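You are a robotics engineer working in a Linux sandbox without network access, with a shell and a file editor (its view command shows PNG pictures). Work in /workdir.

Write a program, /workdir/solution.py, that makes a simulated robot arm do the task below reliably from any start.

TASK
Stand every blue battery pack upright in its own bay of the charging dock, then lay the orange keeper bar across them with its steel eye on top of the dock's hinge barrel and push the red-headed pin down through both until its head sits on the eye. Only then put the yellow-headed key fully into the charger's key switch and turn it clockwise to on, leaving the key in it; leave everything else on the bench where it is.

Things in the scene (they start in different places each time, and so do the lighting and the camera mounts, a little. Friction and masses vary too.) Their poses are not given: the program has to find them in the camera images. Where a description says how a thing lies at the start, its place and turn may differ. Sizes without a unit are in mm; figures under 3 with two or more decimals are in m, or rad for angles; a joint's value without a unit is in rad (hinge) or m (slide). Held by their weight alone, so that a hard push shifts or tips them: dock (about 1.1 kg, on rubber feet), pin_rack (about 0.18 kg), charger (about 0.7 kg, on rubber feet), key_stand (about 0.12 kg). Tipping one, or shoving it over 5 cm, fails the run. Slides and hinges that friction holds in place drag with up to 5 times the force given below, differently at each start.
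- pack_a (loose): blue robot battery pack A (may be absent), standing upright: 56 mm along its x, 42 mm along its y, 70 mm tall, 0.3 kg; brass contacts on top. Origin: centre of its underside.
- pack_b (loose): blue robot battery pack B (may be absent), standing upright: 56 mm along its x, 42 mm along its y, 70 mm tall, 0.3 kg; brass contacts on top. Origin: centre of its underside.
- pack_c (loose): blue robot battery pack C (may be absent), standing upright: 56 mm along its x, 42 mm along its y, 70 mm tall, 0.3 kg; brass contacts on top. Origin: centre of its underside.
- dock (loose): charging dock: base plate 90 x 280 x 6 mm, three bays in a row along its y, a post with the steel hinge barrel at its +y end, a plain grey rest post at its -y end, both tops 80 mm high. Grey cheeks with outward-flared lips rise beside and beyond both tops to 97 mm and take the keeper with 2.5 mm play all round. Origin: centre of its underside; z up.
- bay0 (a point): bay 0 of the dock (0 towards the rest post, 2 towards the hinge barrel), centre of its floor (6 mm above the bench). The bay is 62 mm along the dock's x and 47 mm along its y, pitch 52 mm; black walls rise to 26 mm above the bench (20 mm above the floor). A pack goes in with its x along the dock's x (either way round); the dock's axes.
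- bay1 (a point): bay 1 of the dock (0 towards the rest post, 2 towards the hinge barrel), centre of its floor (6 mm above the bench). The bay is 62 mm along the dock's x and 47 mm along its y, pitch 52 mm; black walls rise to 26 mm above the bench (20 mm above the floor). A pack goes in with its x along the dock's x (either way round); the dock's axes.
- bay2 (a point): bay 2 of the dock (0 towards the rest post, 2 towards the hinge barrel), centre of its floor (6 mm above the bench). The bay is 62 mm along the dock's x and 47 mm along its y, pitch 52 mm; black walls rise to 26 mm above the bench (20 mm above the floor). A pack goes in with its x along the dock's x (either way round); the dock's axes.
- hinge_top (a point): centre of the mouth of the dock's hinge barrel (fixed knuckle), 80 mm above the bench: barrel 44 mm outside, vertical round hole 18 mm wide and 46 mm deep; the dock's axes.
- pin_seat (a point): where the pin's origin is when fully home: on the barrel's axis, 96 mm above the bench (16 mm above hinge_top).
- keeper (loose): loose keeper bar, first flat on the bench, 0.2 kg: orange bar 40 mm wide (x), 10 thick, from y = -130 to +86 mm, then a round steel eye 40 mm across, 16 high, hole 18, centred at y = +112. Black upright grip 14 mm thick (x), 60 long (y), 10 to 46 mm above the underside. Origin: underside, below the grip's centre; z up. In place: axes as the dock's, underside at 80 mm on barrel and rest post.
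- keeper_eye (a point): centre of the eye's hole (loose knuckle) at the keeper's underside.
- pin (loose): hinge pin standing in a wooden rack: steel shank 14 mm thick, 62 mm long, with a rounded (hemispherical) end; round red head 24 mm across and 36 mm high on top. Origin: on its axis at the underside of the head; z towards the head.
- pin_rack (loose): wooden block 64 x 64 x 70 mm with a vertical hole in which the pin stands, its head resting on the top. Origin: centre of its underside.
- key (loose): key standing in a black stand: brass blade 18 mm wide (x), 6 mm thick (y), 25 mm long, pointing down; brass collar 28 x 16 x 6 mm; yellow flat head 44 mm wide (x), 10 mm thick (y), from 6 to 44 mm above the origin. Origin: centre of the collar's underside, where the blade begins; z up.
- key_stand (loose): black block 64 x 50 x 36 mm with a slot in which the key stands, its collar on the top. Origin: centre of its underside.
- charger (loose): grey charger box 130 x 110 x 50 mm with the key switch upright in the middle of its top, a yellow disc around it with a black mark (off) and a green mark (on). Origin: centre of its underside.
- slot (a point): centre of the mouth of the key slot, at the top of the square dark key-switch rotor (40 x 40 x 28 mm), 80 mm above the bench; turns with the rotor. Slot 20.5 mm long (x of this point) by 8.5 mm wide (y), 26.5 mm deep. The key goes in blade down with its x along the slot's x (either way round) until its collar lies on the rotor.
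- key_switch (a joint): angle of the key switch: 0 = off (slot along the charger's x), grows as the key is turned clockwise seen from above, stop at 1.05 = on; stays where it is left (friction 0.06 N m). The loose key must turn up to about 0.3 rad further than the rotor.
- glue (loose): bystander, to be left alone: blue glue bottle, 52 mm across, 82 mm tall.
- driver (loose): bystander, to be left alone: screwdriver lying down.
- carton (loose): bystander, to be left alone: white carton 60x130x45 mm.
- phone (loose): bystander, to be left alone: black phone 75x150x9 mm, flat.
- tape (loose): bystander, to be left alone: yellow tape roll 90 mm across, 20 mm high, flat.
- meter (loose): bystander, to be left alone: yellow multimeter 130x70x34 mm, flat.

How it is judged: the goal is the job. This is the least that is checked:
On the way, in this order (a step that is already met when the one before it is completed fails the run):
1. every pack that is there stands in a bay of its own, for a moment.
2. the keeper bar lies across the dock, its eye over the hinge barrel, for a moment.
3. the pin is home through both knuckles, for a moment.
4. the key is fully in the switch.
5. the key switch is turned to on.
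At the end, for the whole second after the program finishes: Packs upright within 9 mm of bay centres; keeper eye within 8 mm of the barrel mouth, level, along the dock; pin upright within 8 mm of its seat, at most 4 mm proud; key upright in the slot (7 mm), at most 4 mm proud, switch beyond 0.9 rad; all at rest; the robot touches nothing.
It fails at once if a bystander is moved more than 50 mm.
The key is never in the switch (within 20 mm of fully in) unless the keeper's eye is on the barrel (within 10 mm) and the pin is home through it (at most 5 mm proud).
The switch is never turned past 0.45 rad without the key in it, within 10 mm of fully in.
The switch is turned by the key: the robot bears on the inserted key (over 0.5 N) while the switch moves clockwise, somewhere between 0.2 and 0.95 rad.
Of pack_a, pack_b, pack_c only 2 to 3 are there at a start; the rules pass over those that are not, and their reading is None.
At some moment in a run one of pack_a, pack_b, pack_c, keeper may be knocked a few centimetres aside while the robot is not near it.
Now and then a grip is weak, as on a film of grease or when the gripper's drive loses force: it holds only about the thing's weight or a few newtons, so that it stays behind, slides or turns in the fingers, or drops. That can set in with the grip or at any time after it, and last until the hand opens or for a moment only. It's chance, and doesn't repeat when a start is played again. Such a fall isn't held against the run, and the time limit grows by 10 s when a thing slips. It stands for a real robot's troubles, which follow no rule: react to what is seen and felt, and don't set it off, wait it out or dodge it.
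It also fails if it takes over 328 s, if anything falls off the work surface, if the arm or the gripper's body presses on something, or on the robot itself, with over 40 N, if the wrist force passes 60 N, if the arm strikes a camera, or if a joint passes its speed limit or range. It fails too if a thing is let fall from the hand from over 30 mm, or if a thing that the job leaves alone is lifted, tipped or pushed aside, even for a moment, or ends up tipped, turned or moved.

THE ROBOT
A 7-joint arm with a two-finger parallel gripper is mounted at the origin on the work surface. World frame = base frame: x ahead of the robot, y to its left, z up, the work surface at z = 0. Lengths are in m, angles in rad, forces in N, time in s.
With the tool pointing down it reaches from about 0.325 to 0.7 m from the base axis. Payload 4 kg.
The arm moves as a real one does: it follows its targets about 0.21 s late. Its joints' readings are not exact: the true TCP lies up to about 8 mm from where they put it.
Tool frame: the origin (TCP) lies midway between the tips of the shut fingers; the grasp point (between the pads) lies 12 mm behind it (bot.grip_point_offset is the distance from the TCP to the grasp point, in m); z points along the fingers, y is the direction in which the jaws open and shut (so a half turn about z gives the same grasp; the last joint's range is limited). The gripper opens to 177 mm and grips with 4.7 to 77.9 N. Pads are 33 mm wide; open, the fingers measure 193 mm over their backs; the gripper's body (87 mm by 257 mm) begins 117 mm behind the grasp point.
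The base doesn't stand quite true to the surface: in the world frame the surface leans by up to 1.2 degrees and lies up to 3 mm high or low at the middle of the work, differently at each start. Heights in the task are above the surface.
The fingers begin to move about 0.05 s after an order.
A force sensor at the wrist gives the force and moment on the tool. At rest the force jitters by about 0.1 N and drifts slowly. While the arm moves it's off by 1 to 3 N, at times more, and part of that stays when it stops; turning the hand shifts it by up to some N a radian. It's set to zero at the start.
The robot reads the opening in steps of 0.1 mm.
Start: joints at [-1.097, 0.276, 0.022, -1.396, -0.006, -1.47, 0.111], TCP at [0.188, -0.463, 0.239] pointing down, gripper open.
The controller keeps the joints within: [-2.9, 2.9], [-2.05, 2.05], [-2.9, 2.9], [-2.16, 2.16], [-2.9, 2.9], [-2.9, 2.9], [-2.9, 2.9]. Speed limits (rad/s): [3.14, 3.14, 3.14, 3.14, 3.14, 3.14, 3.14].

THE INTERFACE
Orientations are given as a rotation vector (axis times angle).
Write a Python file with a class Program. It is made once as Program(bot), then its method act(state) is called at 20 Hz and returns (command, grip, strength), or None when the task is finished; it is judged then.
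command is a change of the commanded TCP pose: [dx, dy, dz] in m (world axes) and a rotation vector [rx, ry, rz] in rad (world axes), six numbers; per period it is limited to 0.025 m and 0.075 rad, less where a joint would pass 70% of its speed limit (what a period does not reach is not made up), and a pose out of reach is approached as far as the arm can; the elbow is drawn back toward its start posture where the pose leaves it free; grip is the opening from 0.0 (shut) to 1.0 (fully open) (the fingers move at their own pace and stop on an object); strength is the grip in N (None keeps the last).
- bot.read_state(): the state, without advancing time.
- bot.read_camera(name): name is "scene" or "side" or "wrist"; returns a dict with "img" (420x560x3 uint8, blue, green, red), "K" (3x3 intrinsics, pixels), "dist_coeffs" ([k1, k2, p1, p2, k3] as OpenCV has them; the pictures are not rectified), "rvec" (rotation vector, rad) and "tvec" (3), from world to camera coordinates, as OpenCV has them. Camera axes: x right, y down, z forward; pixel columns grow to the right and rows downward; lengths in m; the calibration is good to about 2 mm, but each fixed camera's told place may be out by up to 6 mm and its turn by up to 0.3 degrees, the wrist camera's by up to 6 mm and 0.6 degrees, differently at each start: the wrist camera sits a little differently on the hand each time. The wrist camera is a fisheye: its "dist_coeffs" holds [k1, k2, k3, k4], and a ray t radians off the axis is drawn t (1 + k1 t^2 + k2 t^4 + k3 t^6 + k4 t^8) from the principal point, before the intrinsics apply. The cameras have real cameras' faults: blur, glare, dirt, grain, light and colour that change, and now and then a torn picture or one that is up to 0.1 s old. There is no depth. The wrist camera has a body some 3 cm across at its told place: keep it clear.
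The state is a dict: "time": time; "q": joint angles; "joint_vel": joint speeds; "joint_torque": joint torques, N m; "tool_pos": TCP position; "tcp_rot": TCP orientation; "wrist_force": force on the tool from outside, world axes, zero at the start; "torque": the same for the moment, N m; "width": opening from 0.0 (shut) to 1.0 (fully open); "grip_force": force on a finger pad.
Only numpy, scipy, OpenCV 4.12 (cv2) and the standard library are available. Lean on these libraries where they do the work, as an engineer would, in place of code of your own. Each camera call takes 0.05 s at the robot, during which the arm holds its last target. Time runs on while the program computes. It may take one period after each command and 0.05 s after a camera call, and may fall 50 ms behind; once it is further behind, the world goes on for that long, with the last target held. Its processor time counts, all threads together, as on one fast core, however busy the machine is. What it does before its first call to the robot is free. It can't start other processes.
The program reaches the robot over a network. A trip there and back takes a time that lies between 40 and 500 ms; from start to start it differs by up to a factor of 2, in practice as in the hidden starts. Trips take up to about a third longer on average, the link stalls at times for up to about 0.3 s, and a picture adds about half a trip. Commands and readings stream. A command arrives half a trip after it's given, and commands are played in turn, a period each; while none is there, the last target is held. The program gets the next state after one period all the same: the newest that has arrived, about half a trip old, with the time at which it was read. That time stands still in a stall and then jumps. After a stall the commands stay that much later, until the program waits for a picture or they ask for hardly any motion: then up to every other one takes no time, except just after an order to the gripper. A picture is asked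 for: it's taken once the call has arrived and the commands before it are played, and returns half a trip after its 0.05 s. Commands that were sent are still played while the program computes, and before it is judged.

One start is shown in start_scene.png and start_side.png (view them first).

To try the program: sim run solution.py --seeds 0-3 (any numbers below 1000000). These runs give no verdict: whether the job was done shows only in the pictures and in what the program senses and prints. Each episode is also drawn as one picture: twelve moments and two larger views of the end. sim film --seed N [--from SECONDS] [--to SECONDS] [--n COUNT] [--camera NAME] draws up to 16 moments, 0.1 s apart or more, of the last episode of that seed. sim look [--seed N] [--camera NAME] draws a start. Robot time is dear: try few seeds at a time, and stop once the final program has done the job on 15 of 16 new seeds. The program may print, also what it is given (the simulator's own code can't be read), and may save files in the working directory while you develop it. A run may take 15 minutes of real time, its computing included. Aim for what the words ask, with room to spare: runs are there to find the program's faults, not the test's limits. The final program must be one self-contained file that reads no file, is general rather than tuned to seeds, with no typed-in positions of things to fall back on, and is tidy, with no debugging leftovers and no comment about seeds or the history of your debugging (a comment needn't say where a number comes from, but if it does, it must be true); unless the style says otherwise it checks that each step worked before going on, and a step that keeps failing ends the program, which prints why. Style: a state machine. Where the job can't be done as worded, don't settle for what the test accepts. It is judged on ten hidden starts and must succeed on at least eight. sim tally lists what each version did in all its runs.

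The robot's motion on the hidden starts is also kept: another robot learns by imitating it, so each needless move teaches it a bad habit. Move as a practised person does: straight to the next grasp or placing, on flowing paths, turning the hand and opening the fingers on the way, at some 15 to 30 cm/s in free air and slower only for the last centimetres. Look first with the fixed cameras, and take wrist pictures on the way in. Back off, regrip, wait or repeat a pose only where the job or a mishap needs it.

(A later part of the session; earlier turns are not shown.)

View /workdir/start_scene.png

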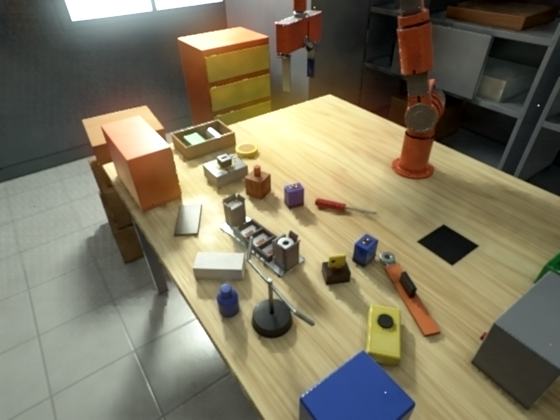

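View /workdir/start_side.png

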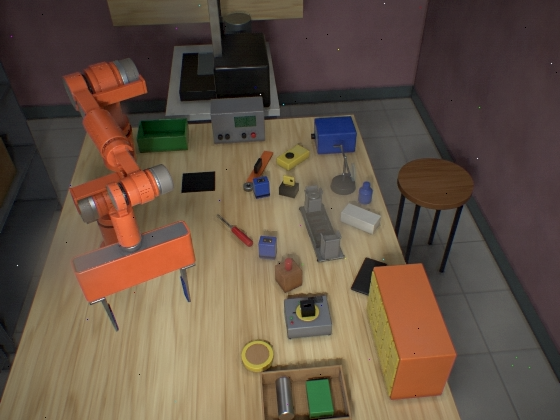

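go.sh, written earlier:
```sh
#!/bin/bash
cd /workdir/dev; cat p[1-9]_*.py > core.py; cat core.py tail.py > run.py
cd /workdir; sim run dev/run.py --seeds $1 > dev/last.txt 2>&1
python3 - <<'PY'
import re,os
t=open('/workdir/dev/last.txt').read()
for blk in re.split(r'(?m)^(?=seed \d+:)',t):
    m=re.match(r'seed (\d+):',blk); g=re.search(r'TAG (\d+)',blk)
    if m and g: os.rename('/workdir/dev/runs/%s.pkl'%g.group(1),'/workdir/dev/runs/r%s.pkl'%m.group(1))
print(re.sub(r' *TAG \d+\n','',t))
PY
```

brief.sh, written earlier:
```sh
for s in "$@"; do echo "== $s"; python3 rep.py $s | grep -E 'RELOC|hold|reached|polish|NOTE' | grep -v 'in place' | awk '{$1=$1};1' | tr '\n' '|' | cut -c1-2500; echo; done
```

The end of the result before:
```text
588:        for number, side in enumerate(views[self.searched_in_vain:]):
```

```bash
cd /workdir/dev; export OPENBLAS_NUM_THREADS=1; python3 - <<'E'
from ed import sub
s=open('p7_job.py').read()
a=s.index("        views = [None"); b=s.index('        if thing.kind == "pack" and len(scene.packs) == 3 and')
s=s[:a]+'''        while self.searches[thing] <= len(VIEWPOINTS):
            number = self.searches[thing]
            self.searches[thing] += 1
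            if number:
                side, bearing = VIEWPOINTS[number - 1], np.arctan2(thing.pose[1, 3], thing.pose[0, 3])
                distance = np.clip(np.linalg.norm(thing.pose[:2, 3]) - 0.12, 0.34, 0.55)
                spot = rot(Z * (bearing + 0.25 * side)) @ (distance, 0, 0.2)
                yield from self.move_empty(pose(spot, Z * (bearing - 0.8 * side)) @ pose(turn=X * np.pi), 0.12)
            if scene.find_again(thing, scene.look([thing]), 0.15 + 0.08 * number, 0.45 if number else CONVINCING):
                self.note(f"the {thing.kind} is " + ("in place" if scene.is_placed(thing) else "found again"))
                return self.choose
'''+s[b:]
open('p7_job.py','w').write(s)
sub('p7_job.py','ATTEMPTS = 8\n','ATTEMPTS = 8\nVIEWPOINTS = (0, 1, -1)     # a lost thing is looked at from the front, the left and the right\n',
'''        self.attempts = Counter()
''','''        self.attempts = Counter()
        self.searches = Counter()       # looks for each thing since it was last in the hand
''',
'        arm.held = arm.width\n','        arm.held, self.searches[thing] = arm.width, 0\n',
'''"""Finds out where the thing has got to, from another side if it does not show."""''','''"""Finds out where the thing has got to: from where the hand is at first, then from other sides."""''',
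'f"the {thing.kind} is nowhere to be seen"','f"the {thing.kind} is nowhere to be found where the hand could take it"')
sub('tail.py',"""        if c is None or st['time']>300:
            c=None; tag=str(_tm.time_ns()); print('TAG',tag)
""","""        hard=np.linalg.norm(st['wrist_force'])>38
        if c is None or st['time']>300 or hard or (len(s.log)%200==0):
            if st['time']>300: c=None
            if not hasattr(s,'tag'): s.tag=str(_tm.time_ns()); print('TAG',s.tag)
            tag=s.tag
""")
E
sed -i "s/ or (len(s.log)%200==0)//" tail.py
cat > inj.py <<'E'
_P=Program
class Program(_P):
    KINDS=('pack','keeper','pin','key')
    def inject(s,c):
        if not hasattr(s,'done'): s.done=set(); s.left=0; s.rng=np.random.default_rng(); s.frac=s.rng.uniform(.03,.3)
        k=s.thing.kind if s.thing else ''
        if s.where=='carry' and k in s.KINDS and k not in s.done:
            a=np.linalg.norm((s.arm.aim-s.taken_at)[:2,3]); b=np.linalg.norm((s.arm.aim-s.destination())[:2,3])
            if a>s.frac*(a+b):
                s.done.add(k); s.left=8; s.frac=s.rng.uniform(.03,.4); s.w=s.arm.width; s.out('INJECT',k,s.arm.aim[:3,3]*1000)
        if s.left: s.left-=1; return c[0],(s.w+.004)/STROKE,c[2]
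        return c
E
python3 replay.py 30 25 | tail -12; ./go.sh 34-37 inj.py
```

```text
  57.4 look#21 hand:1.00 dock:0.90 stand:1.00 key:0.89 pack:0.92 pack:0.96
  58.2    polish 0.12 [674.26  20.27  66.56] lean 10
  58.2    polish -0.25 [490.39 314.07  -5.35] lean 1
  58.2    polish 0.69 [538.02 241.51  -9.51] lean 0
  58.2    polish 0.69 [538.04 241.53  -9.47] lean 0
  58.2    polish 0.69 [538.06 241.52  -9.43] lean 0
  58.2    polish 0.46 [537.57 219.59  12.03] lean 4
  58.2    polish 0.69 [538.06 241.62  -9.57] lean 0
  58.2    polish 0.41 [539.54 222.19  19.36] lean 8
  58.2    polish 0.50 [543.88 243.8    4.9 ] lean 6
  58.2    polish 0.62 [539.85 241.63  -3.66] lean 4
  58.2 NOTE the keeper is found again
seed 34: ran (74.78 s, 12.64 s of it while the program computed)
  peaks (forces smoothed over 0.04 s; joint_speed as a share of its limit): {'wrist_N': 15.25, 'joint_speed': 0.52}
  printed:
      7.4 s: the pack slipped out of the fingers
     14.4 s: the pack is found again
     24.8 s: the pack is in place
     33.2 s: the pack is in place
     39.1 s: the keeper slipped out of the fingers
     40.7 s: the keeper is found again
     51.2 s: the keeper is in place
     57.7 s: the pin slipped out of the fingers
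     63.5 s: the pin is found again
     63.5 s: the pin seems to lie so that the hand cannot take it
     67.4 s: the pin is found again
     67.4 s: the pin seems to lie so that the hand cannot take it
     71.8 s: the pin is found again
     71.8 s: the pin seems to lie so that the hand cannot take it
    Giving up: the pin is nowhere to be found where the hand could take it
seed 35: ran (114.71 s, 6.02 s of it while the program computed)
  peaks (forces smoothed over 0.04 s; joint_speed as a share of its limit): {'wrist_N': 34.88, 'joint_speed': 0.53}
  printed:
      6.6 s: the grip on the pack gave way; setting it down
     12.5 s: the pack slipped out of the fingers
     14.2 s: the pack is found again
     24.5 s: the pack is in place
     33.3 s: the pack is in place
     42.9 s: the pack is in place
     49.5 s: the keeper slipped out of the fingers
     51.2 s: the keeper is found again
     61.5 s: the keeper is in place
     67.7 s: the pin slipped out of the fingers
     69.5 s: the pin is found again
     80.3 s: the pin is in place
     86.0 s: the key slipped out of the fingers
     87.8 s: the key is found again
     99.6 s: the key caught 22 mm above its seat
    104.7 s: the key is in place
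    112.2 s: the key is in place
    113.2 s: done; the switch is at 1.03 rad
seed 36: stopped at 101.53 s: the arm or the gripper's body pressed on something with over 40 N (arm wrist1 on driver_c0) (101.53 s, 7.27 s of it while the program computed)
  peaks (forces smoothed over 0.04 s; joint_speed as a share of its limit): {'wrist_N': 31.33, 'joint_speed': 0.52}
  printed:
      6.9 s: the grip on the pack gave way; setting it down
     12.7 s: the pack slipped out of the fingers
     14.6 s: the pack is found again
     22.8 s: the pack is in place
     31.9 s: the pack is in place
     38.4 s: the keeper slipped out of the fingers
     40.1 s: the keeper is found again
     50.2 s: the keeper is in place
     55.9 s: the pin slipped out of the fingers
     57.6 s: the pin is found again
     66.9 s: the pin is in place
     73.6 s: the key slipped out of the fingers
     79.1 s: the key is found again
     82.9 s: the key is not where it was
     85.5 s: the key is found again
     96.3 s: the key has shifted in the fingers
     99.4 s: the key has shifted in the fingers
seed 37: ran (124.56 s, 11.19 s of it while the program computed)
  peaks (forces smoothed over 0.04 s; joint_speed as a share of its limit): {'wrist_N': 19.79, 'joint_speed': 0.52}
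  printed:
      7.9 s: the pack slipped out of the fingers
      9.7 s: the pack is found again
     17.7 s: the pack is in place
     26.5 s: the pack is in place
     32.9 s: the keeper slipped out of the fingers
     34.7 s: the keeper is found again
     45.3 s: the keeper is in place
     52.6 s: the pin slipped out of the fingers
     58.9 s: the pin is found again
     72.8 s: the pin is in place
     79.4 s: the key slipped out of the fingers
     81.2 s: the key is found again
     81.2 s: the key seems to lie so that the hand cannot take it
     85.3 s: the key is found again
     85.3 s: the key seems to lie so that the hand cannot take it
     89.2 s: the key is found again
     89.2 s: the key seems to lie so that the hand cannot take it
     93.9 s: the key is found again
    103.1 s: the key has shifted in the fingers
    110.0 s: the key is in place
    116.0 s: the grip on the key is not sound
    119.4 s: the grip on the key is not sound
    122.8 s: the grip on the key is not sound
    Giving up: the step 'approach' keeps failing for the key
seed 34 drawn, picture: /workdir/pics/film_47_34.png
seed 35 drawn, picture: /workdir/pics/film_47_35.png
seed 36 drawn, picture: /workdir/pics/film_47_36.png
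seed 37 drawn, picture: /workdir/pics/film_47_37.png
4 run
```

```bash
cd /workdir/dev; export OPENBLAS_NUM_THREADS=1; ls runs; python3 rep.py 34 | cut -c1-150 | sed -n '/INJECT pin/,$p' | grep -v "polish 0.[0-4]" ; python3 rep.py 37 | cut -c1-170 | sed -n '/INJECT key /,$p' | grep -v "polish 0.[0-4]\|polish -"; python3 rep.py 35 | cut -c1-170 | sed -n '/INJECT key /,$p' | grep -v "polish 0.[0-4]\|polish -"
```

View /workdir/pics/film_47_36.png

```text
r1.pkl
r15.pkl
r2.pkl
r3.pkl
r30.pkl
r31.pkl
r32.pkl
r34.pkl
r35.pkl
r37.pkl
r4.pkl
r5.pkl
r6.pkl
r7.pkl
r8.pkl
r9.pkl
  56.8 INJECT pin [ 454.65 -235.39  195.56]
  57.7 NOTE the pin slipped out of the fingers
  57.7 >> search pin w=0.5
  58.8 look#24 hand:1.00 charger:0.98 rotor:0.98 dock:0.85 keeper:1.00 rack:1.00 pack:0.62 pack:1.00
  59.5    polish -0.01 [ 425.93 -321.21   60.49] lean 5
  59.5    polish 0.53 [ 474.48 -191.77    7.13] lean 85
  59.5    polish 0.52 [ 475.33 -192.02    4.71] lean 82
  62.9 look#27 hand:1.00 charger:0.96 rotor:0.82 dock:0.88 keeper:0.96 rack:0.99 pack:0.94 pack:0.89
  63.5    polish -0.01 [ 427.96 -321.47   59.66] lean 2
  63.5    polish 0.55 [ 475.05 -192.15    7.49] lean 86
  63.5    polish 0.52 [ 475.19 -192.34    5.6 ] lean 84
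  63.5    polish 0.51 [377.4   13.6    2.64] lean 70
  63.5 NOTE the pin is found again
  63.5 NOTE the pin seems to lie so that the hand cannot take it
  66.8 look#30 hand:1.00 charger:0.98 rotor:0.82 dock:0.89 keeper:0.93 rack:1.00 pack:0.91 pack:0.96
  67.4    polish -0.01 [ 426.91 -319.49   60.24] lean 5
  67.4    polish 0.58 [ 475.44 -192.35    7.56] lean 86
  67.4    polish 0.53 [ 475.43 -192.14    5.85] lean 84
  67.4    polish 0.51 [ 474.2  -171.31   -8.86] lean 23
  67.4 NOTE the pin is found again
  67.4 NOTE the pin seems to lie so that the hand cannot take it
  71.2 look#33 hand:1.00 charger:0.95 rotor:1.00 rack:1.00 pack:0.60
  71.8    polish -0.06 [ 427.8  -328.82   62.78] lean 6
  71.8    polish 0.57 [ 474.87 -193.43    8.01] lean 87
  71.8    polish 0.52 [ 474.83 -192.7     5.29] lean 82
  71.8 NOTE the pin is found again
  71.8 NOTE the pin seems to lie so that the hand cannot take it
  71.8 >>  pin w=120.0
  78.4 INJECT key [558.95 262.35 140.98]
  79.4 NOTE the key slipped out of the fingers
  79.4 >> search key w=0.5
  80.4 look#32 hand:0.99 charger:0.96 rotor:0.98 dock:0.85 keeper:1.00 pin:1.00 stand:0.96 pack:0.53 pack:0.87 glue:0.87
  81.2    polish 0.59 [524.67 213.66  -6.62] lean 63
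  81.2    polish 0.67 [551.93 251.12   4.13] lean 102
  81.2    polish 0.67 [552.17 251.53   4.26] lean 101
  81.2    polish 0.61 [554.24 221.45 -13.86] lean 62
  81.2    polish 0.67 [552.03 251.17   4.24] lean 102
  81.2 NOTE the key is found again
  81.2 NOTE the key seems to lie so that the hand cannot take it
  84.6 look#35 hand:0.97 dock:0.81 keeper:0.94 pin:0.89 stand:1.00 pack:0.77 pack:0.72 glue:0.81
  85.3    polish 0.58 [ 535.93 -281.63   73.79] lean 10
  85.3    polish 0.60 [525.92 213.62  -6.47] lean 64
  85.3    polish 0.67 [552.05 251.93   2.74] lean 97
  85.3    polish 0.67 [552.23 251.95   2.56] lean 98
  85.3    polish 0.64 [530.22 223.99 -22.4 ] lean 48
  85.3    polish 0.55 [557.26 221.97  -3.64] lean 87
  85.3 NOTE the key is found again
  85.3 NOTE the key seems to lie so that the hand cannot take it
  88.4 look#38 hand:1.00 pin:0.96 stand:1.00
  89.2    polish 0.64 [552.11 251.54   2.99] lean 97
  89.2    polish 0.54 [525.73 213.74  -6.68] lean 64
  89.2    polish 0.65 [552.21 251.31   2.81] lean 99
  89.2    polish 0.55 [557.46 220.63  -0.75] lean 90
  89.2 NOTE the key is found again
  89.2 NOTE the key seems to lie so that the hand cannot take it
  93.1 look#41 hand:0.98 dock:0.82 keeper:0.94 pin:0.95 stand:1.00 pack:0.65 glue:0.82
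  93.9    polish 0.58 [ 537.23 -277.62   73.21] lean 5
  93.9    polish 0.63 [525.85 213.72  -6.73] lean 62
  93.9    polish 0.55 [520.95 223.91 -13.22] lean 63
  93.9    polish 0.72 [527.34 216.72 -17.36] lean 59
  93.9    polish 0.68 [552.18 251.32   3.22] lean 101
  93.9    polish 0.68 [552.28 251.23   3.85] lean 102
  93.9    polish 0.60 [557.16 222.18  -4.68] lean 85
  93.9    polish 0.68 [552.29 251.36   3.76] lean 102
  93.9 NOTE the key is found again
  93.9 >> approach key w=120.0
  96.8 look#44 hand:0.96 stand:1.00 key:0.92 glue:0.80
  96.8 >> grasp key w=68.0
  98.5 >> carry key w=43.6
 101.8 >> align key w=43.6
 102.4 look#45 hand:0.96 charger:0.89 rotor:0.94 dock:0.88 keeper:0.93 pin:0.94 pack:0.80 pack:0.85 glue:0.96
 103.1    polish 0.52 [ 537.16 -285.71  114.67] lean 46
 103.1 hold True 0.5892895101289578 [ -0.96  13.23 -13.04] [46.14  0.31 -0.47] shift [ -4.93 -16.89   6.3 ]
 103.1 NOTE the key has shifted in the fingers
 103.1 >> carry key w=43.6
 105.3 >> align key w=43.6
 105.9 RELOC keeper 0.31 0.3135413079336399 [0. 0.]
 105.9 RELOC pin 0.42 0.4178549083393738 [0. 0.]
 105.9 look#48 hand:0.96 dock:1.00 keeper:0.31 pin:0.42 stand:1.00
 106.3 RELOC keeper 0.43 0.4310933190879845 [0. 0.]
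 106.3 RELOC pin 0.39 0.38946180583477197 [0. 0.]
 106.3 look#49 hand:0.96 dock:1.00 keeper:0.43 pin:0.39 stand:1.00
 107.0 hold False 0.681362127527674 [0.31 0.17 0.57] [ 0.15 -0.02  0.12] shift [ 0.05  0.36 -1.39]
 107.0 >> insert key w=43.6
 109.4 reached -1.6
 109.4 >> release key w=43.7
 110.0 look#52 hand:1.00 charger:0.86 dock:0.85 keeper:0.92 pin:1.00 stand:1.00 pack:0.96 glue:0.74
 110.0 NOTE the key is in place
 110.0 >> approach key w=59.9
 114.1 RELOC key 0.43 0.4277333453845597 [0. 0.]
 114.1 look#53 hand:1.00 charger:0.99 rotor:1.00 dock:0.81 keeper:0.97 pin:0.97 key:0.43 pack:0.79 pack:0.92
 114.1 >> grasp key w=34.0
 116.0 NOTE the grip on the key is not sound
 116.2 >> approach key w=0.5
 117.5 look#54 hand:1.00 charger:0.99 rotor:1.00 dock:0.85 keeper:0.97 pin:0.94 key:0.51 pack:0.78 pack:0.92
 117.5 >> grasp key w=34.0
 119.4 NOTE the grip on the key is not sound
 119.6 >> approach key w=0.5
 120.9 look#55 hand:1.00 charger:1.00 rotor:1.00 dock:0.85 keeper:0.97 pin:0.94 key:0.59 pack:0.73 pack:0.84
 120.9 >> grasp key w=34.0
 122.8 NOTE the grip on the key is not sound
 123.0 >>  key w=0.5
  85.1 INJECT key [609.38 160.77 128.98]
  86.0 NOTE the key slipped out of the fingers
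  86.0 >> search key w=0.5
  87.0 look#32 hand:1.00 dock:0.93 keeper:0.94 pin:0.92 stand:0.98 pack:0.77 pack:0.89 pack:0.87
  87.8    polish 0.70 [611.15 124.95   8.9 ] lean 97
  87.8    polish 0.57 [605.7   91.94  -1.16] lean 76
  87.8    polish 0.61 [611.36 125.45   8.71] lean 106
  87.8    polish 0.56 [607.22  92.33   1.12] lean 81
  87.8    polish 0.59 [574.89  91.2    0.85] lean 82
  87.8    polish 0.70 [611.16 124.95   8.91] lean 97
  87.8 NOTE the key is found again
  87.8 >> approach key w=34.0
  92.3 look#35 hand:0.98 dock:0.88 keeper:0.92 pin:0.94 stand:0.96 key:0.91 pack:0.91 pack:0.97
  92.3 >> grasp key w=54.0
  94.1 >> carry key w=43.2
  97.8 >> align key w=43.2
  98.5 look#36 hand:0.98 charger:0.94 rotor:0.95 rack:0.98
  98.5 hold False 0.9153322337611908 [-0.17  0.18 -0.75] [-0.45  0.03  0.09] shift [2.44 0.83 3.88]
  98.5 >> insert key w=43.2
  99.6 reached 22.0
  99.6 NOTE the key caught 22 mm above its seat
 100.2 >> align key w=43.6
 100.8 look#37 hand:0.98 charger:0.96 rotor:0.97 rack:0.99
 101.6    polish 0.61 [ 577.01 -430.55  111.98] lean 0
 101.6    polish 0.61 [ 577.02 -430.53  111.96] lean 1
 101.6    polish 0.61 [ 577.03 -430.57  111.97] lean 0
 101.6    polish 0.61 [ 577.04 -430.58  111.97] lean 0
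 101.6    polish 0.61 [ 577.01 -430.53  112.  ] lean 0
 101.6 hold False 0.9125009193068593 [-0.05  0.07  0.02] [-0.19  0.02  0.04] shift [ 0.34 -0.24  4.75]
 101.6 >> insert key w=43.2
 104.0 reached 1.9
 104.0 >> release key w=43.6
 104.7 look#40 hand:0.99 charger:0.86 rack:1.00
 104.7 NOTE the key is in place
 104.7 >> approach key w=59.9
 108.0 look#41 hand:0.96 charger:0.64 rotor:0.95 key:0.84 pack:0.52
 108.0 >> grasp key w=34.0
 109.4 >> turn key w=9.9
 111.6 >> release key w=9.8
 112.2 look#42 hand:0.91 charger:0.91
 112.2 NOTE the key is in place
 112.2 >> finish key w=25.9
 113.2 NOTE done; the switch is at 1.03 rad
 113.2 >>  key w=26.0
```

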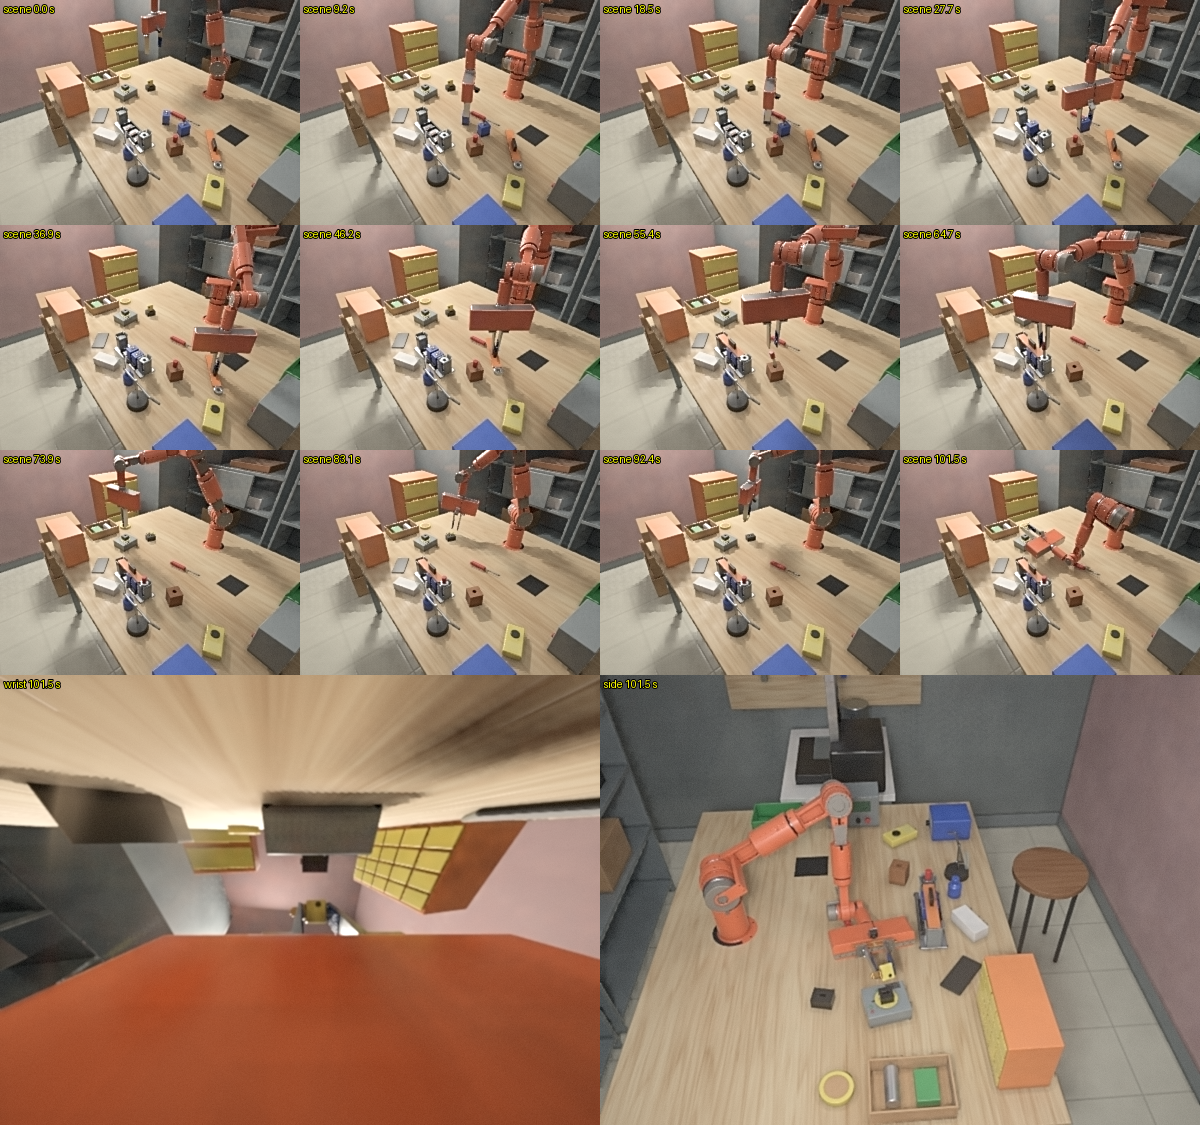

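```bash
cd /workdir/dev; export OPENBLAS_NUM_THREADS=1; python3 rep.py 37 35 44 45 48 52 53; cp v.png v1.png; FULL=1 python3 rep.py 34 24 27 28
```

View /workdir/dev/v1.png

View /workdir/dev/v.png

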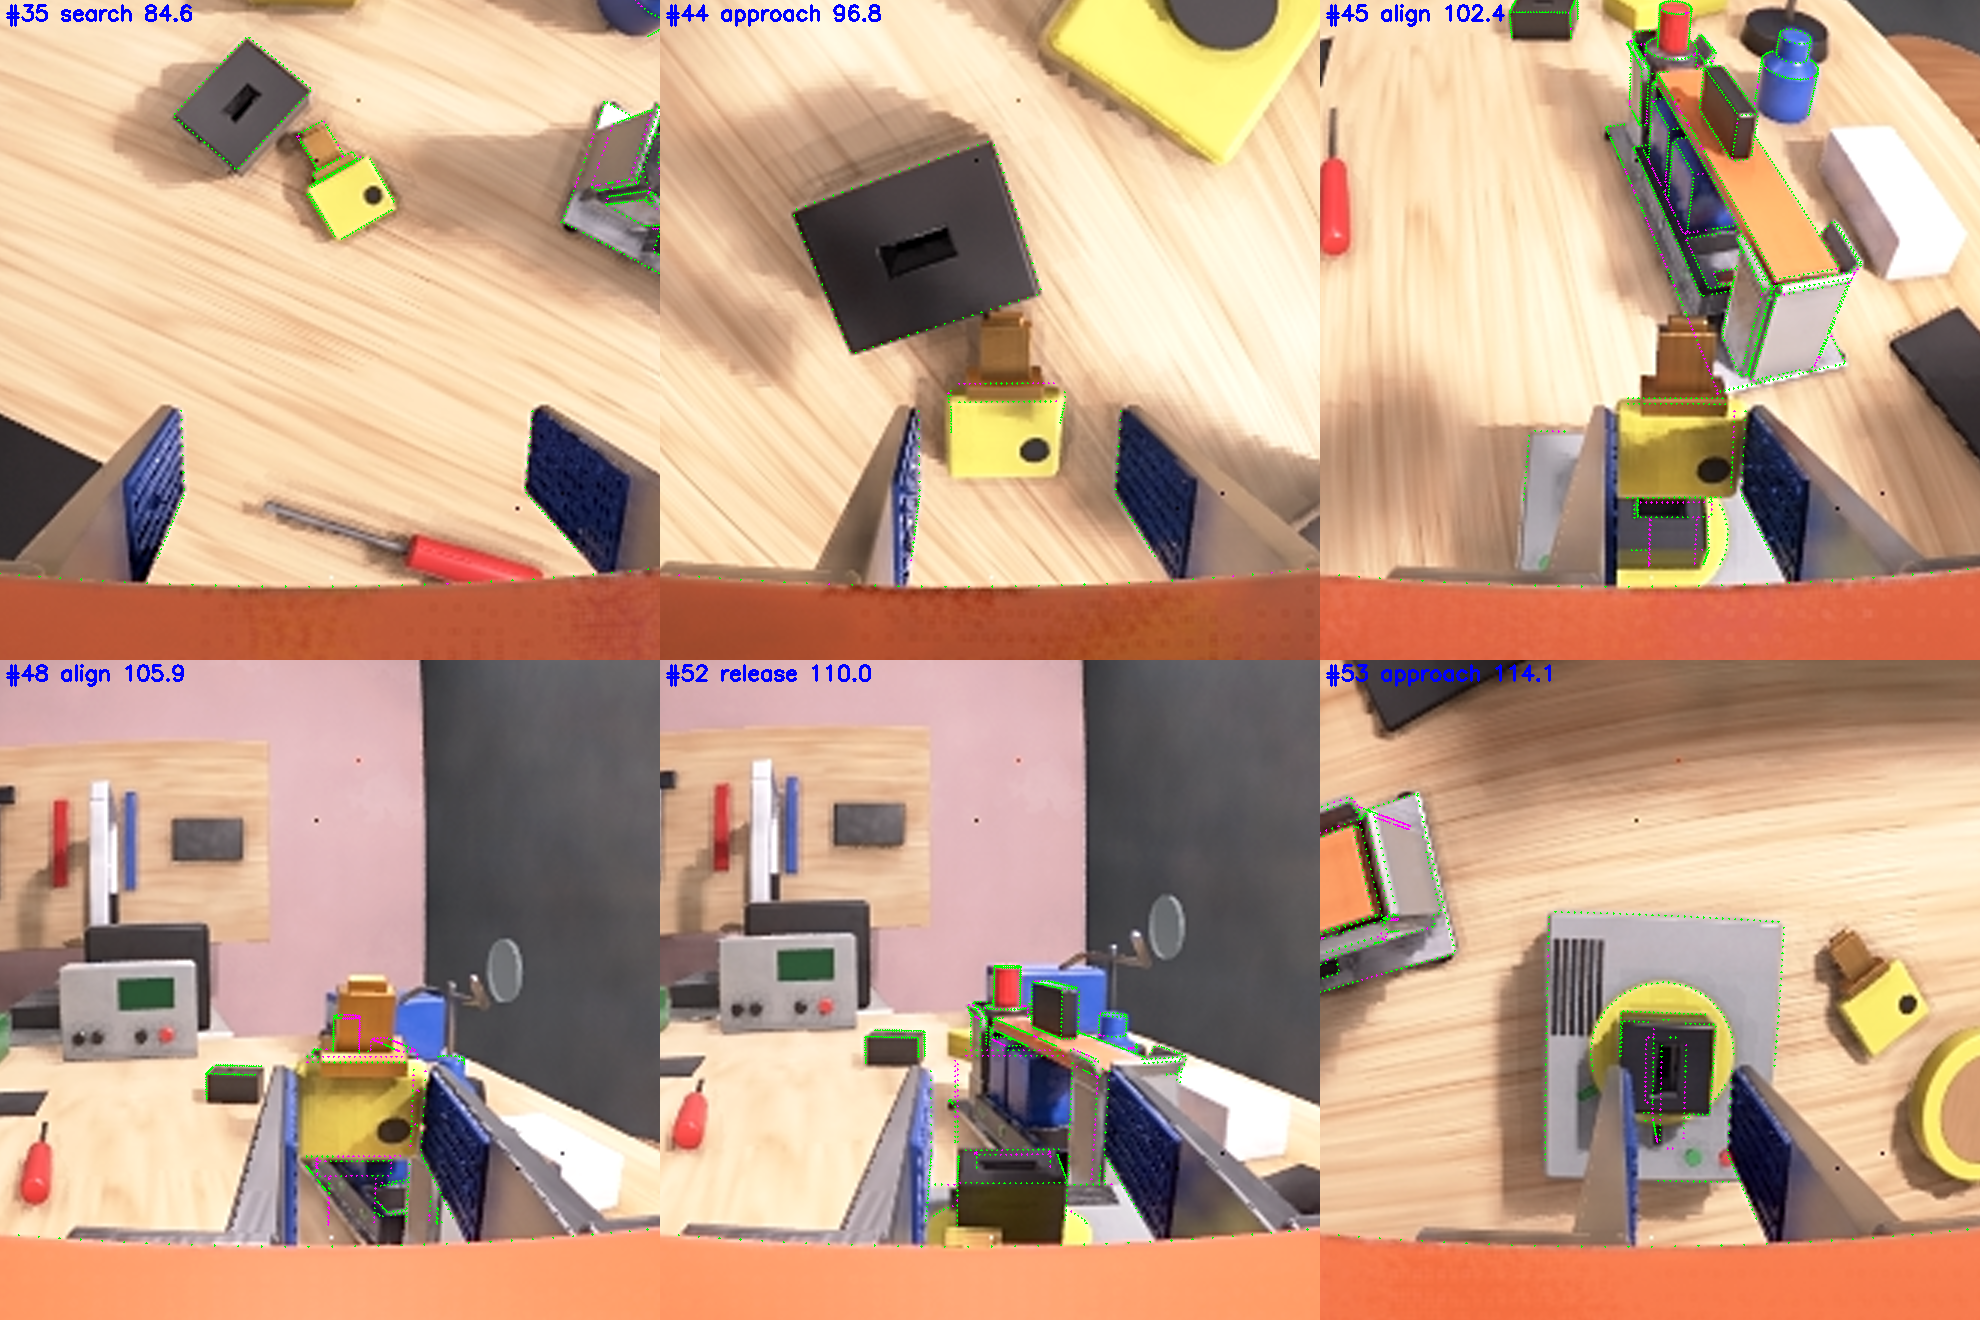

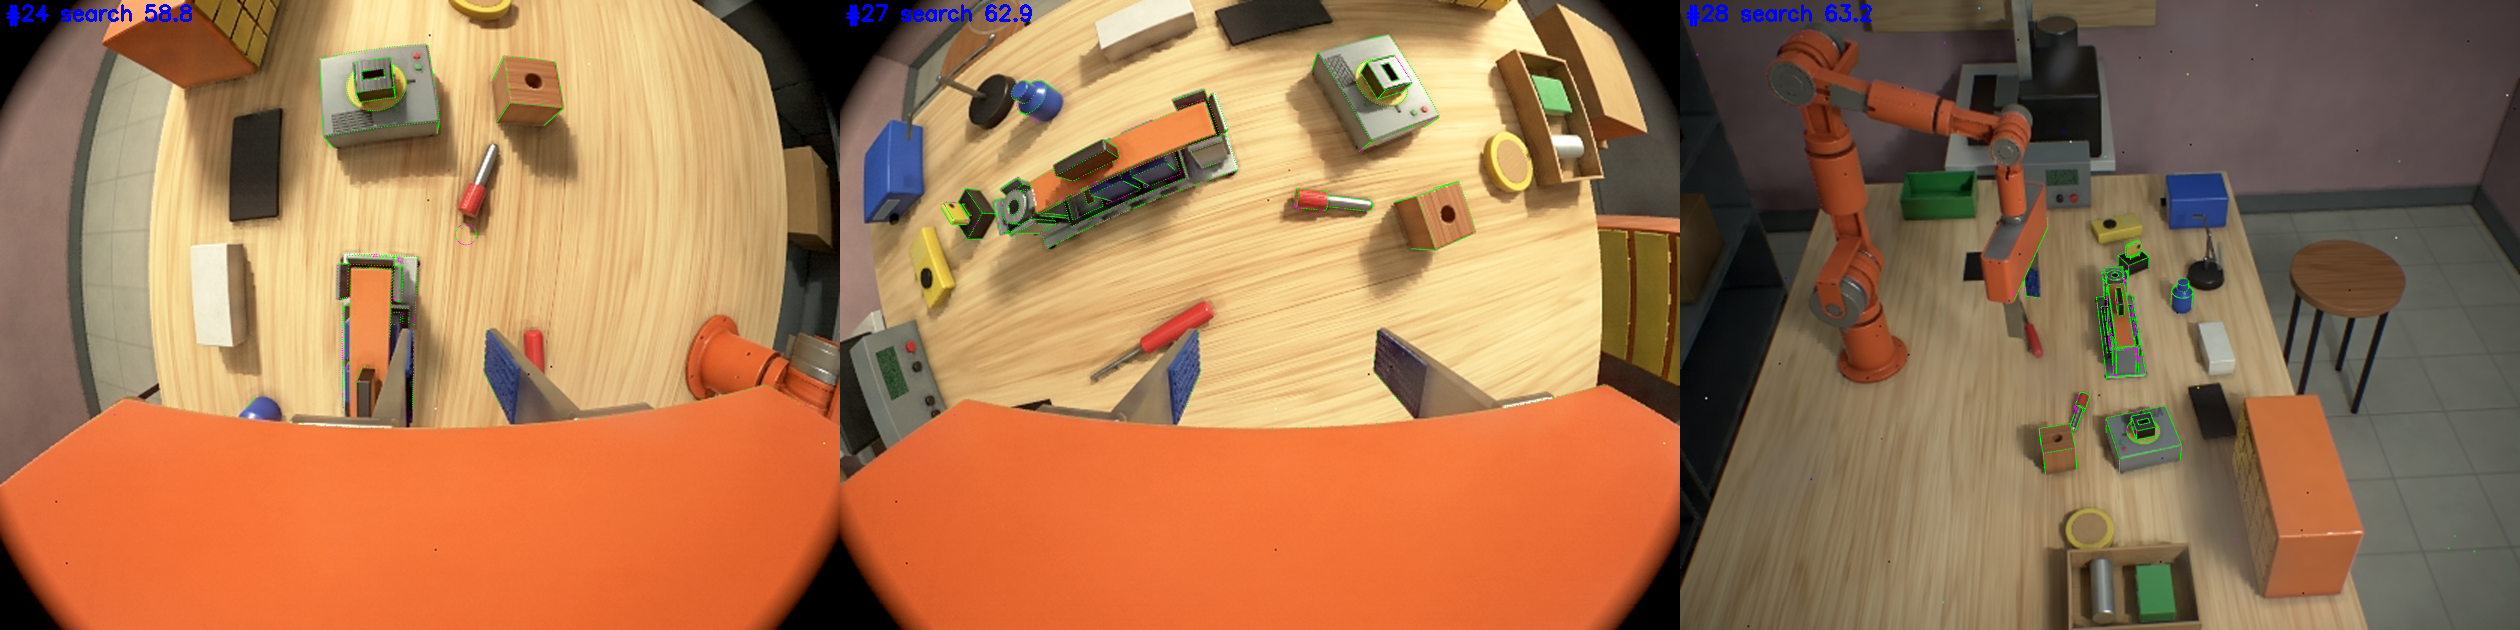

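```bash
cd /workdir/dev; export OPENBLAS_NUM_THREADS=1; python3 - <<'E'
from ed import sub
sub('p5_find.py','''        return self.align(thing.shape, T, 3 * MM, 0.5 * DEG, 0.7)[0] - 0.7 * off_colour, T
''','''        sunk = max(0, -apply(T, thing.shape.corners)[:, 2].min() - 3 * MM)
        return self.align(thing.shape, T, 3 * MM, 0.5 * DEG, 0.7)[0] - 0.7 * off_colour - 0.02 * sunk / MM, T
''')
sub('p7_job.py','STEEPEST_HAND = 53 * DEG','STEEPEST_HAND = 54 * DEG',
'np.arange(-45, 46, 15) * DEG','np.linspace(-52, 52, 9) * DEG',
'''            return self.approach
        arm.held, self''','''            return self.search if missed else self.approach
        arm.held, self''',
'''        if abs(arm.width - grip.width) > 3 * MM or arm.state''','''        missed = abs(arm.width - grip.width) > 3 * MM
        if missed or arm.state''',
'''        off = inverse(arm.aim) @ self.above_seat()
''','''            if self.hand_lean(self.destination()) > STEEPEST_HAND + 5 * DEG:
                raise Failure(f"the {thing.kind} has turned in the fingers further than the hand can lean")
        off = inverse(arm.aim) @ self.above_seat()
''')
E
python3 replay.py 37 37 | tail -7 | cut -c1-100;  ./go.sh 40-47; bash brief.sh 40 41 42 43 44 45 46 47 | cut -c1-900
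```

```text
  58.9    polish 0.40 [ 477.48 -149.44   13.96] lean 77
  58.9    polish -0.61 [ 475.76 -156.21    0.62] lean 30
  58.9    polish -0.92 [ 468.5  -169.7   -10.02] lean 26
  58.9    polish -0.61 [ 473.3  -154.48    0.5 ] lean 32
  58.9    polish -0.65 [ 475.04 -156.4    -0.03] lean 29
  58.9    polish -0.62 [ 476.15 -156.38    0.17] lean 30
  62.7 look#27 hand:1.00 charger:0.70
seed 40: ran (57.83 s, 1.29 s of it while the program computed)
  peaks (forces smoothed over 0.04 s; joint_speed as a share of its limit): {'wrist_N': 17.11, 'joint_speed': 0.5}
  printed:
     10.7 s: the pack is in place
     19.6 s: the pack is in place
     29.7 s: the keeper is in place
     42.5 s: the pin is in place
     55.4 s: the key is in place
     56.3 s: done; the switch is at 1.05 rad
seed 41: ran (63.65 s, 1.06 s of it while the program computed)
  peaks (forces smoothed over 0.04 s; joint_speed as a share of its limit): {'wrist_N': 13.97, 'joint_speed': 0.45}
  printed:
     10.4 s: the pack is in place
     20.1 s: the pack is in place
     29.0 s: the pack is in place
     39.3 s: the keeper is in place
     48.9 s: the pin is in place
     61.1 s: the key is in place
     62.1 s: done; the switch is at 1.04 rad
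seed 42: ran (67.56 s, 1.39 s of it while the program computed)
  peaks (forces smoothed over 0.04 s; joint_speed as a share of its limit): {'wrist_N': 24.06, 'joint_speed': 0.39}
  printed:
     11.2 s: the pack is in place
     19.7 s: the pack is in place
     28.8 s: the pack is in place
     39.8 s: the keeper is in place
     52.5 s: the pin is in place
     65.1 s: the key is in place
     66.0 s: done; the switch is at 1.03 rad
seed 43: ran (58.36 s, 1.31 s of it while the program computed)
  peaks (forces smoothed over 0.04 s; joint_speed as a share of its limit): {'wrist_N': 19.1, 'joint_speed': 0.31}
  printed:
     11.6 s: the pack is in place
     21.1 s: the pack is in place
     30.6 s: the keeper is in place
     42.2 s: the pin is in place
     55.9 s: the key is in place
     56.8 s: done; the switch is at 1.02 rad
seed 44: ran (53.2 s, 0.89 s of it while the program computed)
  peaks (forces smoothed over 0.04 s; joint_speed as a share of its limit): {'wrist_N': 14.38, 'joint_speed': 0.52}
  printed:
      9.6 s: the pack is in place
     17.7 s: the pack is in place
     27.8 s: the keeper is in place
     38.5 s: the pin is in place
     50.8 s: the key is in place
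     51.8 s: done; the switch is at 1.05 rad
seed 45: ran (62.96 s, 0.96 s of it while the program computed)
  peaks (forces smoothed over 0.04 s; joint_speed as a share of its limit): {'wrist_N': 23.47, 'joint_speed': 0.39}
  printed:
     10.7 s: the pack is in place
     19.0 s: the pack is in place
     27.5 s: the pack is in place
     37.3 s: the keeper is in place
     48.5 s: the pin is in place
     60.5 s: the key is in place
     61.5 s: done; the switch is at 1.03 rad
seed 46: ran (61.75 s, 1.18 s of it while the program computed)
  peaks (forces smoothed over 0.04 s; joint_speed as a share of its limit): {'wrist_N': 21.29, 'joint_speed': 0.4}
  printed:
     10.5 s: the pack is in place
     19.0 s: the pack is in place
     28.1 s: the keeper is in place
     40.4 s: the pin is in place
     45.1 s: the grip on the key gave way; setting it down
     59.3 s: the key is in place
     60.3 s: done; the switch is at 1.04 rad
seed 47: ran (55.13 s, 1.0 s of it while the program computed)
  peaks (forces smoothed over 0.04 s; joint_speed as a share of its limit): {'wrist_N': 22.97, 'joint_speed': 0.43}
  printed:
     11.1 s: the pack is in place
     19.8 s: the pack is in place
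     29.4 s: the keeper is in place
     40.6 s: the pin is in place
     52.7 s: the key is in place
     53.6 s: done; the switch is at 1.02 rad
seed 40 drawn, picture: /workdir/pics/film_55_40.png
seed 41 drawn, picture: /workdir/pics/film_55_41.png
seed 42 drawn, picture: /workdir/pics/film_55_42.png
seed 43 drawn, picture: /workdir/pics/film_55_43.png
seed 44 drawn, picture: /workdir/pics/film_55_44.png
seed 45 drawn, picture: /workdir/pics/film_55_45.png
seed 46 drawn, picture: /workdir/pics/film_55_46.png
seed 47 drawn, picture: /workdir/pics/film_55_47.png
8 run

== 40
8.4 hold False 0.9278924137173489 [-0.02 -0.33 -0.5 ] [-0.23 -0.02 -0. ] shift [0.91 0.2 1. ]|10.1 reached -0.0|17.3 hold False 0.9286395362389929 [ 0.02 0.38 -0.12] [ 0.15 -0.02 0.15] shift [ 1.61 -0.68 1.3 ]|19.0 reached -0.1|27.4 hold False 0.964134356951186 [-0.1 -0.55 0.07] [-0.77 -0.23 -0.15] shift [ 1.97 -1.61 0.17]|29.1 reached 1.0|38.3 polish 0.63 [539.86 184.04 177.03] lean 1|38.3 polish 0.63 [539.86 184.02 177.01] lean 1|38.3 polish 0.49 [542.5 188.88 175.52] lean 12|38.3 polish 0.63 [539.86 184. 176.98] lean 1|38.3 polish 0.63 [539.85 184.01 177.02] lean 1|38.3 hold False 0.8920103130330028 [-0.04 0.03 -0.35] [-0. -0.21 0. ] shift [-1.3 0.67 1.02]|41.9 reached -2.2|50.7 hold False 0.6162882524190233 [ 0.12 -0.05 -0.03] [ 0.01 0.01 -0.02] shift [-0.54 0.21 -0.05]|52.5 reached 0.9|56.3 NOTE done; the switch is at 1.05 rad|

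== 41
8.0 hold False 0.9315973466738564 [0.05 0.17 0.03] [ 0.88 0.04 -0.03] shift [-0.31 0.24 0.83]|9.7 reached -0.4|17.4 polish 0.61 [692.84 68.5 44.24] lean 2|17.4 polish 0.61 [692.2 68.22 44.26] lean 2|17.4 polish 0.61 [691.49 68.04 43.33] lean 1|17.4 polish 0.58 [692.49 62.47 43.94] lean 3|17.4 polish 0.61 [692.32 65.61 44.34] lean 1|17.4 hold False 0.8181119757937302 [-0.05 -0.08 0.01] [ 0.33 0.03 -0.03] shift [-0.02 -0.44 -0.38]|19.6 reached 0.7|26.8 hold False 0.9740660159410315 [-0.03 -0.15 -1.36] [-0.57 -0.11 0.15] shift [0.36 0.46 1.18]|28.5 reached -0.5|37.0 RELOC pack 0.45 0.44976240592638767 [0. 0.]|37.0 hold False 0.9432891169864175 [ 0.01 -0.12 0.5 ] [ 0.07 0.28 -0.04] shift [ 0.88 0.55 -0.59]|38.7 reached -0.4|45.2 hold False 0.9350392850679091 [ 0.02 0.25 -0.24] [ 0.24 0.03 -0. ] shift [ 0.02 -0.16 0.38]|48.4 reached -0.8|56.5 hold False 0.6682303739309086 [-0.07 0.1 -0.09] [-

== 42
8.9 hold False 0.9478883857012116 [ 0.03 -0.4 0.72] [ 0.47 -0.01 -0.3 ] shift [ 0.36 -2.88 1.59]|10.6 reached 0.2|17.4 hold False 0.974107039246216 [0.04 0.05 0.2 ] [ 0.32 0.01 -0.17] shift [-0.91 0.26 -0.51]|19.1 reached 0.9|26.5 hold False 0.9312263842963043 [0.03 0.69 0.18] [ 0.05 -0.02 0.05] shift [-0.82 -1.15 -0.18]|28.2 reached 0.3|36.5 polish 0.64 [657.75 61.39 114.82] lean 2|36.5 polish 0.64 [657.75 61.37 114.81] lean 2|36.5 polish 0.64 [657.71 61.34 114.77] lean 2|36.5 polish 0.64 [657.73 61.35 114.76] lean 2|36.5 polish 0.64 [657.69 61.35 114.77] lean 2|36.5 hold False 0.9936548120444167 [ 0. 0.84 -0.64] [ 1.35 0.37 -0.04] shift [-0.5 -0.8 -0.47]|39.0 reached 2.6|48.9 hold False 0.8941654018885019 [-0.02 0.44 -0.24] [ 0.1 0.05 -0. ] shift [ 0.02 -0.82 1.39]|51.9 reached -0.4|60.3 hold False 0.9253909404859592 [0.08 0.06 0.04] [0.01 0.2 0. ] shift [ 1.35 0.38 -0.88]|62.2 reached

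== 43
9.3 hold False 0.9606265992709968 [ 0.02 -0.08 -0.63] [ 0.4 0.05 -0.21] shift [-0.52 -0.46 0.84]|11.0 reached 0.4|18.7 hold False 0.9483080485727756 [ 0.04 0.37 -0.32] [-0.18 -0.05 -0.08] shift [-0.19 -0.33 0.05]|20.4 reached 0.4|28.2 hold False 0.9516626465606648 [ 0.07 0.01 -0.06] [-0.16 0.22 -0.04] shift [ 0.92 1.01 -0.58]|30.0 reached 0.4|38.3 hold False 0.931412465525499 [ 0.17 0.34 -0.37] [0.21 0.08 0.01] shift [0.23 0.38 0.68]|41.5 reached 0.3|50.7 polish 0.49 [ 565.38 -378.7 123.35] lean 4|50.7 polish 0.47 [ 564.4 -378.9 122.64] lean 7|50.7 polish 0.49 [ 563.43 -378.95 123.14] lean 6|50.7 polish 0.41 [ 562.11 -378.91 122.58] lean 3|50.7 polish 0.47 [ 560.73 -378.59 129.59] lean 1|50.7 hold False 0.9018401376289472 [-0.35 0.07 -0.05] [-0.02 -0.12 -0. ] shift [-0.3 -1.24 -2.27]|53.0 reached 1.3|56.8 NOTE done; the switch is at 1.02 rad|

== 44
7.4 hold False 0.9774762167505932 [0.03 0.03 0.07] [-0.62 -0.05 0.03] shift [-0.68 0.29 2.31]|9.1 reached -0.6|15.5 hold False 0.7897738485678295 [ 0.05 0.49 -0.46] [-0.2 -0.05 0.05] shift [-0.08 -1.22 1.6 ]|17.2 reached -0.6|25.7 hold False 0.9515138595295866 [-0.08 -0.73 -0.1 ] [-0.55 -0.2 0.04] shift [ 0.7 -1.22 -0.21]|27.3 reached 1.2|34.9 hold False 0.8284688977928845 [-0.21 -0.72 -0.27] [-1.06 -0.23 -0.01] shift [ 0.28 0.64 -0.27]|38.0 reached -1.4|46.1 hold False 0.922607908709446 [0.29 0.01 0.06] [ 0.03 -0.29 0.03] shift [1.07 0.09 0.64]|48.0 reached -0.7|51.8 NOTE done; the switch is at 1.05 rad|

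== 45
8.4 hold False 0.8662850145592613 [ 0.08 -0.2 0.29] [0.33 0.03 0.01] shift [-1.08 -1.19 0.57]|10.1 reached 0.0|16.7 hold False 0.8895034479979488 [-0.01 0.5 0.11] [0.47 0.02 0.02] shift [-0.47 1.23 -0.18]|18.4 reached 0.7|25.2 hold False 0.8241531613600136 [-0.01 0.36 0.1 ] [ 0.12 0.01 -0.07] shift [ 0.31 0.02 -0.01]|26.9 reached 0.5|35.0 hold False 0.8890191392175937 [-0.28 -0.35 0.62] [-0.52 0.12 -0.13] shift [0.8 0.98 0.13]|36.7 reached -0.1|40.0 RELOC pin 0.47 0.46679311233143106 [0. 0.]|44.5 polish 0.55 [592.3 242.03 175.78] lean 1|44.5 polish 0.55 [592.33 242.02 175.75] lean 1|44.5 polish 0.54 [592.32 242.04 175.71] lean 1|44.5 polish 0.56 [592.31 241.99 175.77] lean 1|44.5 polish 0.55 [592.33 242.09 175.85] lean 1|44.5 hold False 0.8258965914702817 [-0.38 -0.61 -0.17] [-0.56 0.13 0. ] shift [0.21 0.83 0.03]|47.9 reached -0.3|55.8 hold False 0.7443642926872921 [-0.33 -0.02 0.09] [-

== 46
8.2 hold False 0.8310231573662021 [ 0.07 -0.19 0.39] [ 0.62 0.07 -0.16] shift [-1.59 3.05 -0.79]|10.0 reached 1.3|16.7 hold False 0.9238603268126796 [0.02 0.14 0.04] [-0.19 -0.05 0.13] shift [-0.34 0.13 -0.52]|18.4 reached 1.1|25.9 hold False 0.9501505672706257 [-0.03 -0.19 -0.03] [ 0.1 0.24 -0.08] shift [ 0.34 1.81 -0.67]|27.5 reached 1.6|36.7 hold False 0.7754301777543745 [-0.06 0.59 -0.16] [-0.15 0.05 0. ] shift [-0.37 -0.85 -0.19]|39.8 reached 0.4|45.1 NOTE the grip on the key gave way; setting it down|54.0 polish 0.60 [ 601.42 -376.45 128.91] lean 0|54.0 polish 0.62 [ 601.15 -376.52 128.47] lean 0|54.0 polish 0.61 [ 601.14 -376.33 128.52] lean 0|54.0 polish 0.58 [ 601.11 -375.88 127.79] lean 4|54.0 polish 0.62 [ 601.16 -376.47 128.5 ] lean 0|54.0 hold False 0.7156166647692196 [ 0.09 0.03 -0.02] [-0.06 0.01 0.01] shift [0.35 0.07 0.02]|56.3 reached 0.1|60.3 NOTE done; the switch is a

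== 47
8.8 hold False 0.83494758815244 [-0.04 -0.89 -0.72] [-0.35 -0.1 0.03] shift [1.45 1.06 0.45]|10.5 reached -0.1|17.5 hold False 0.8380424503736976 [-0.05 0.18 -0.55] [ 0.05 -0.08 0.17] shift [0.82 0.25 0.58]|19.2 reached -0.1|27.1 hold False 0.9936178659476119 [ 0.1 -0.37 0.12] [ 0.32 -0.08 0.1 ] shift [ 1.7 0.03 -0.27]|28.9 reached 0.5|37.0 hold False 0.9632589358952607 [ 0.39 1. -0.07] [ 0.48 -0.33 0.01] shift [ 0.31 -0.84 1.23]|40.0 reached -2.1|48.0 hold False 1.0000000000000002 [-0.02 -0. 0.03] [0.03 0.25 0.03] shift [-1.08 0.95 0.51]|49.9 reached -0.1|53.6 NOTE done; the switch is at 1.02 rad|
```

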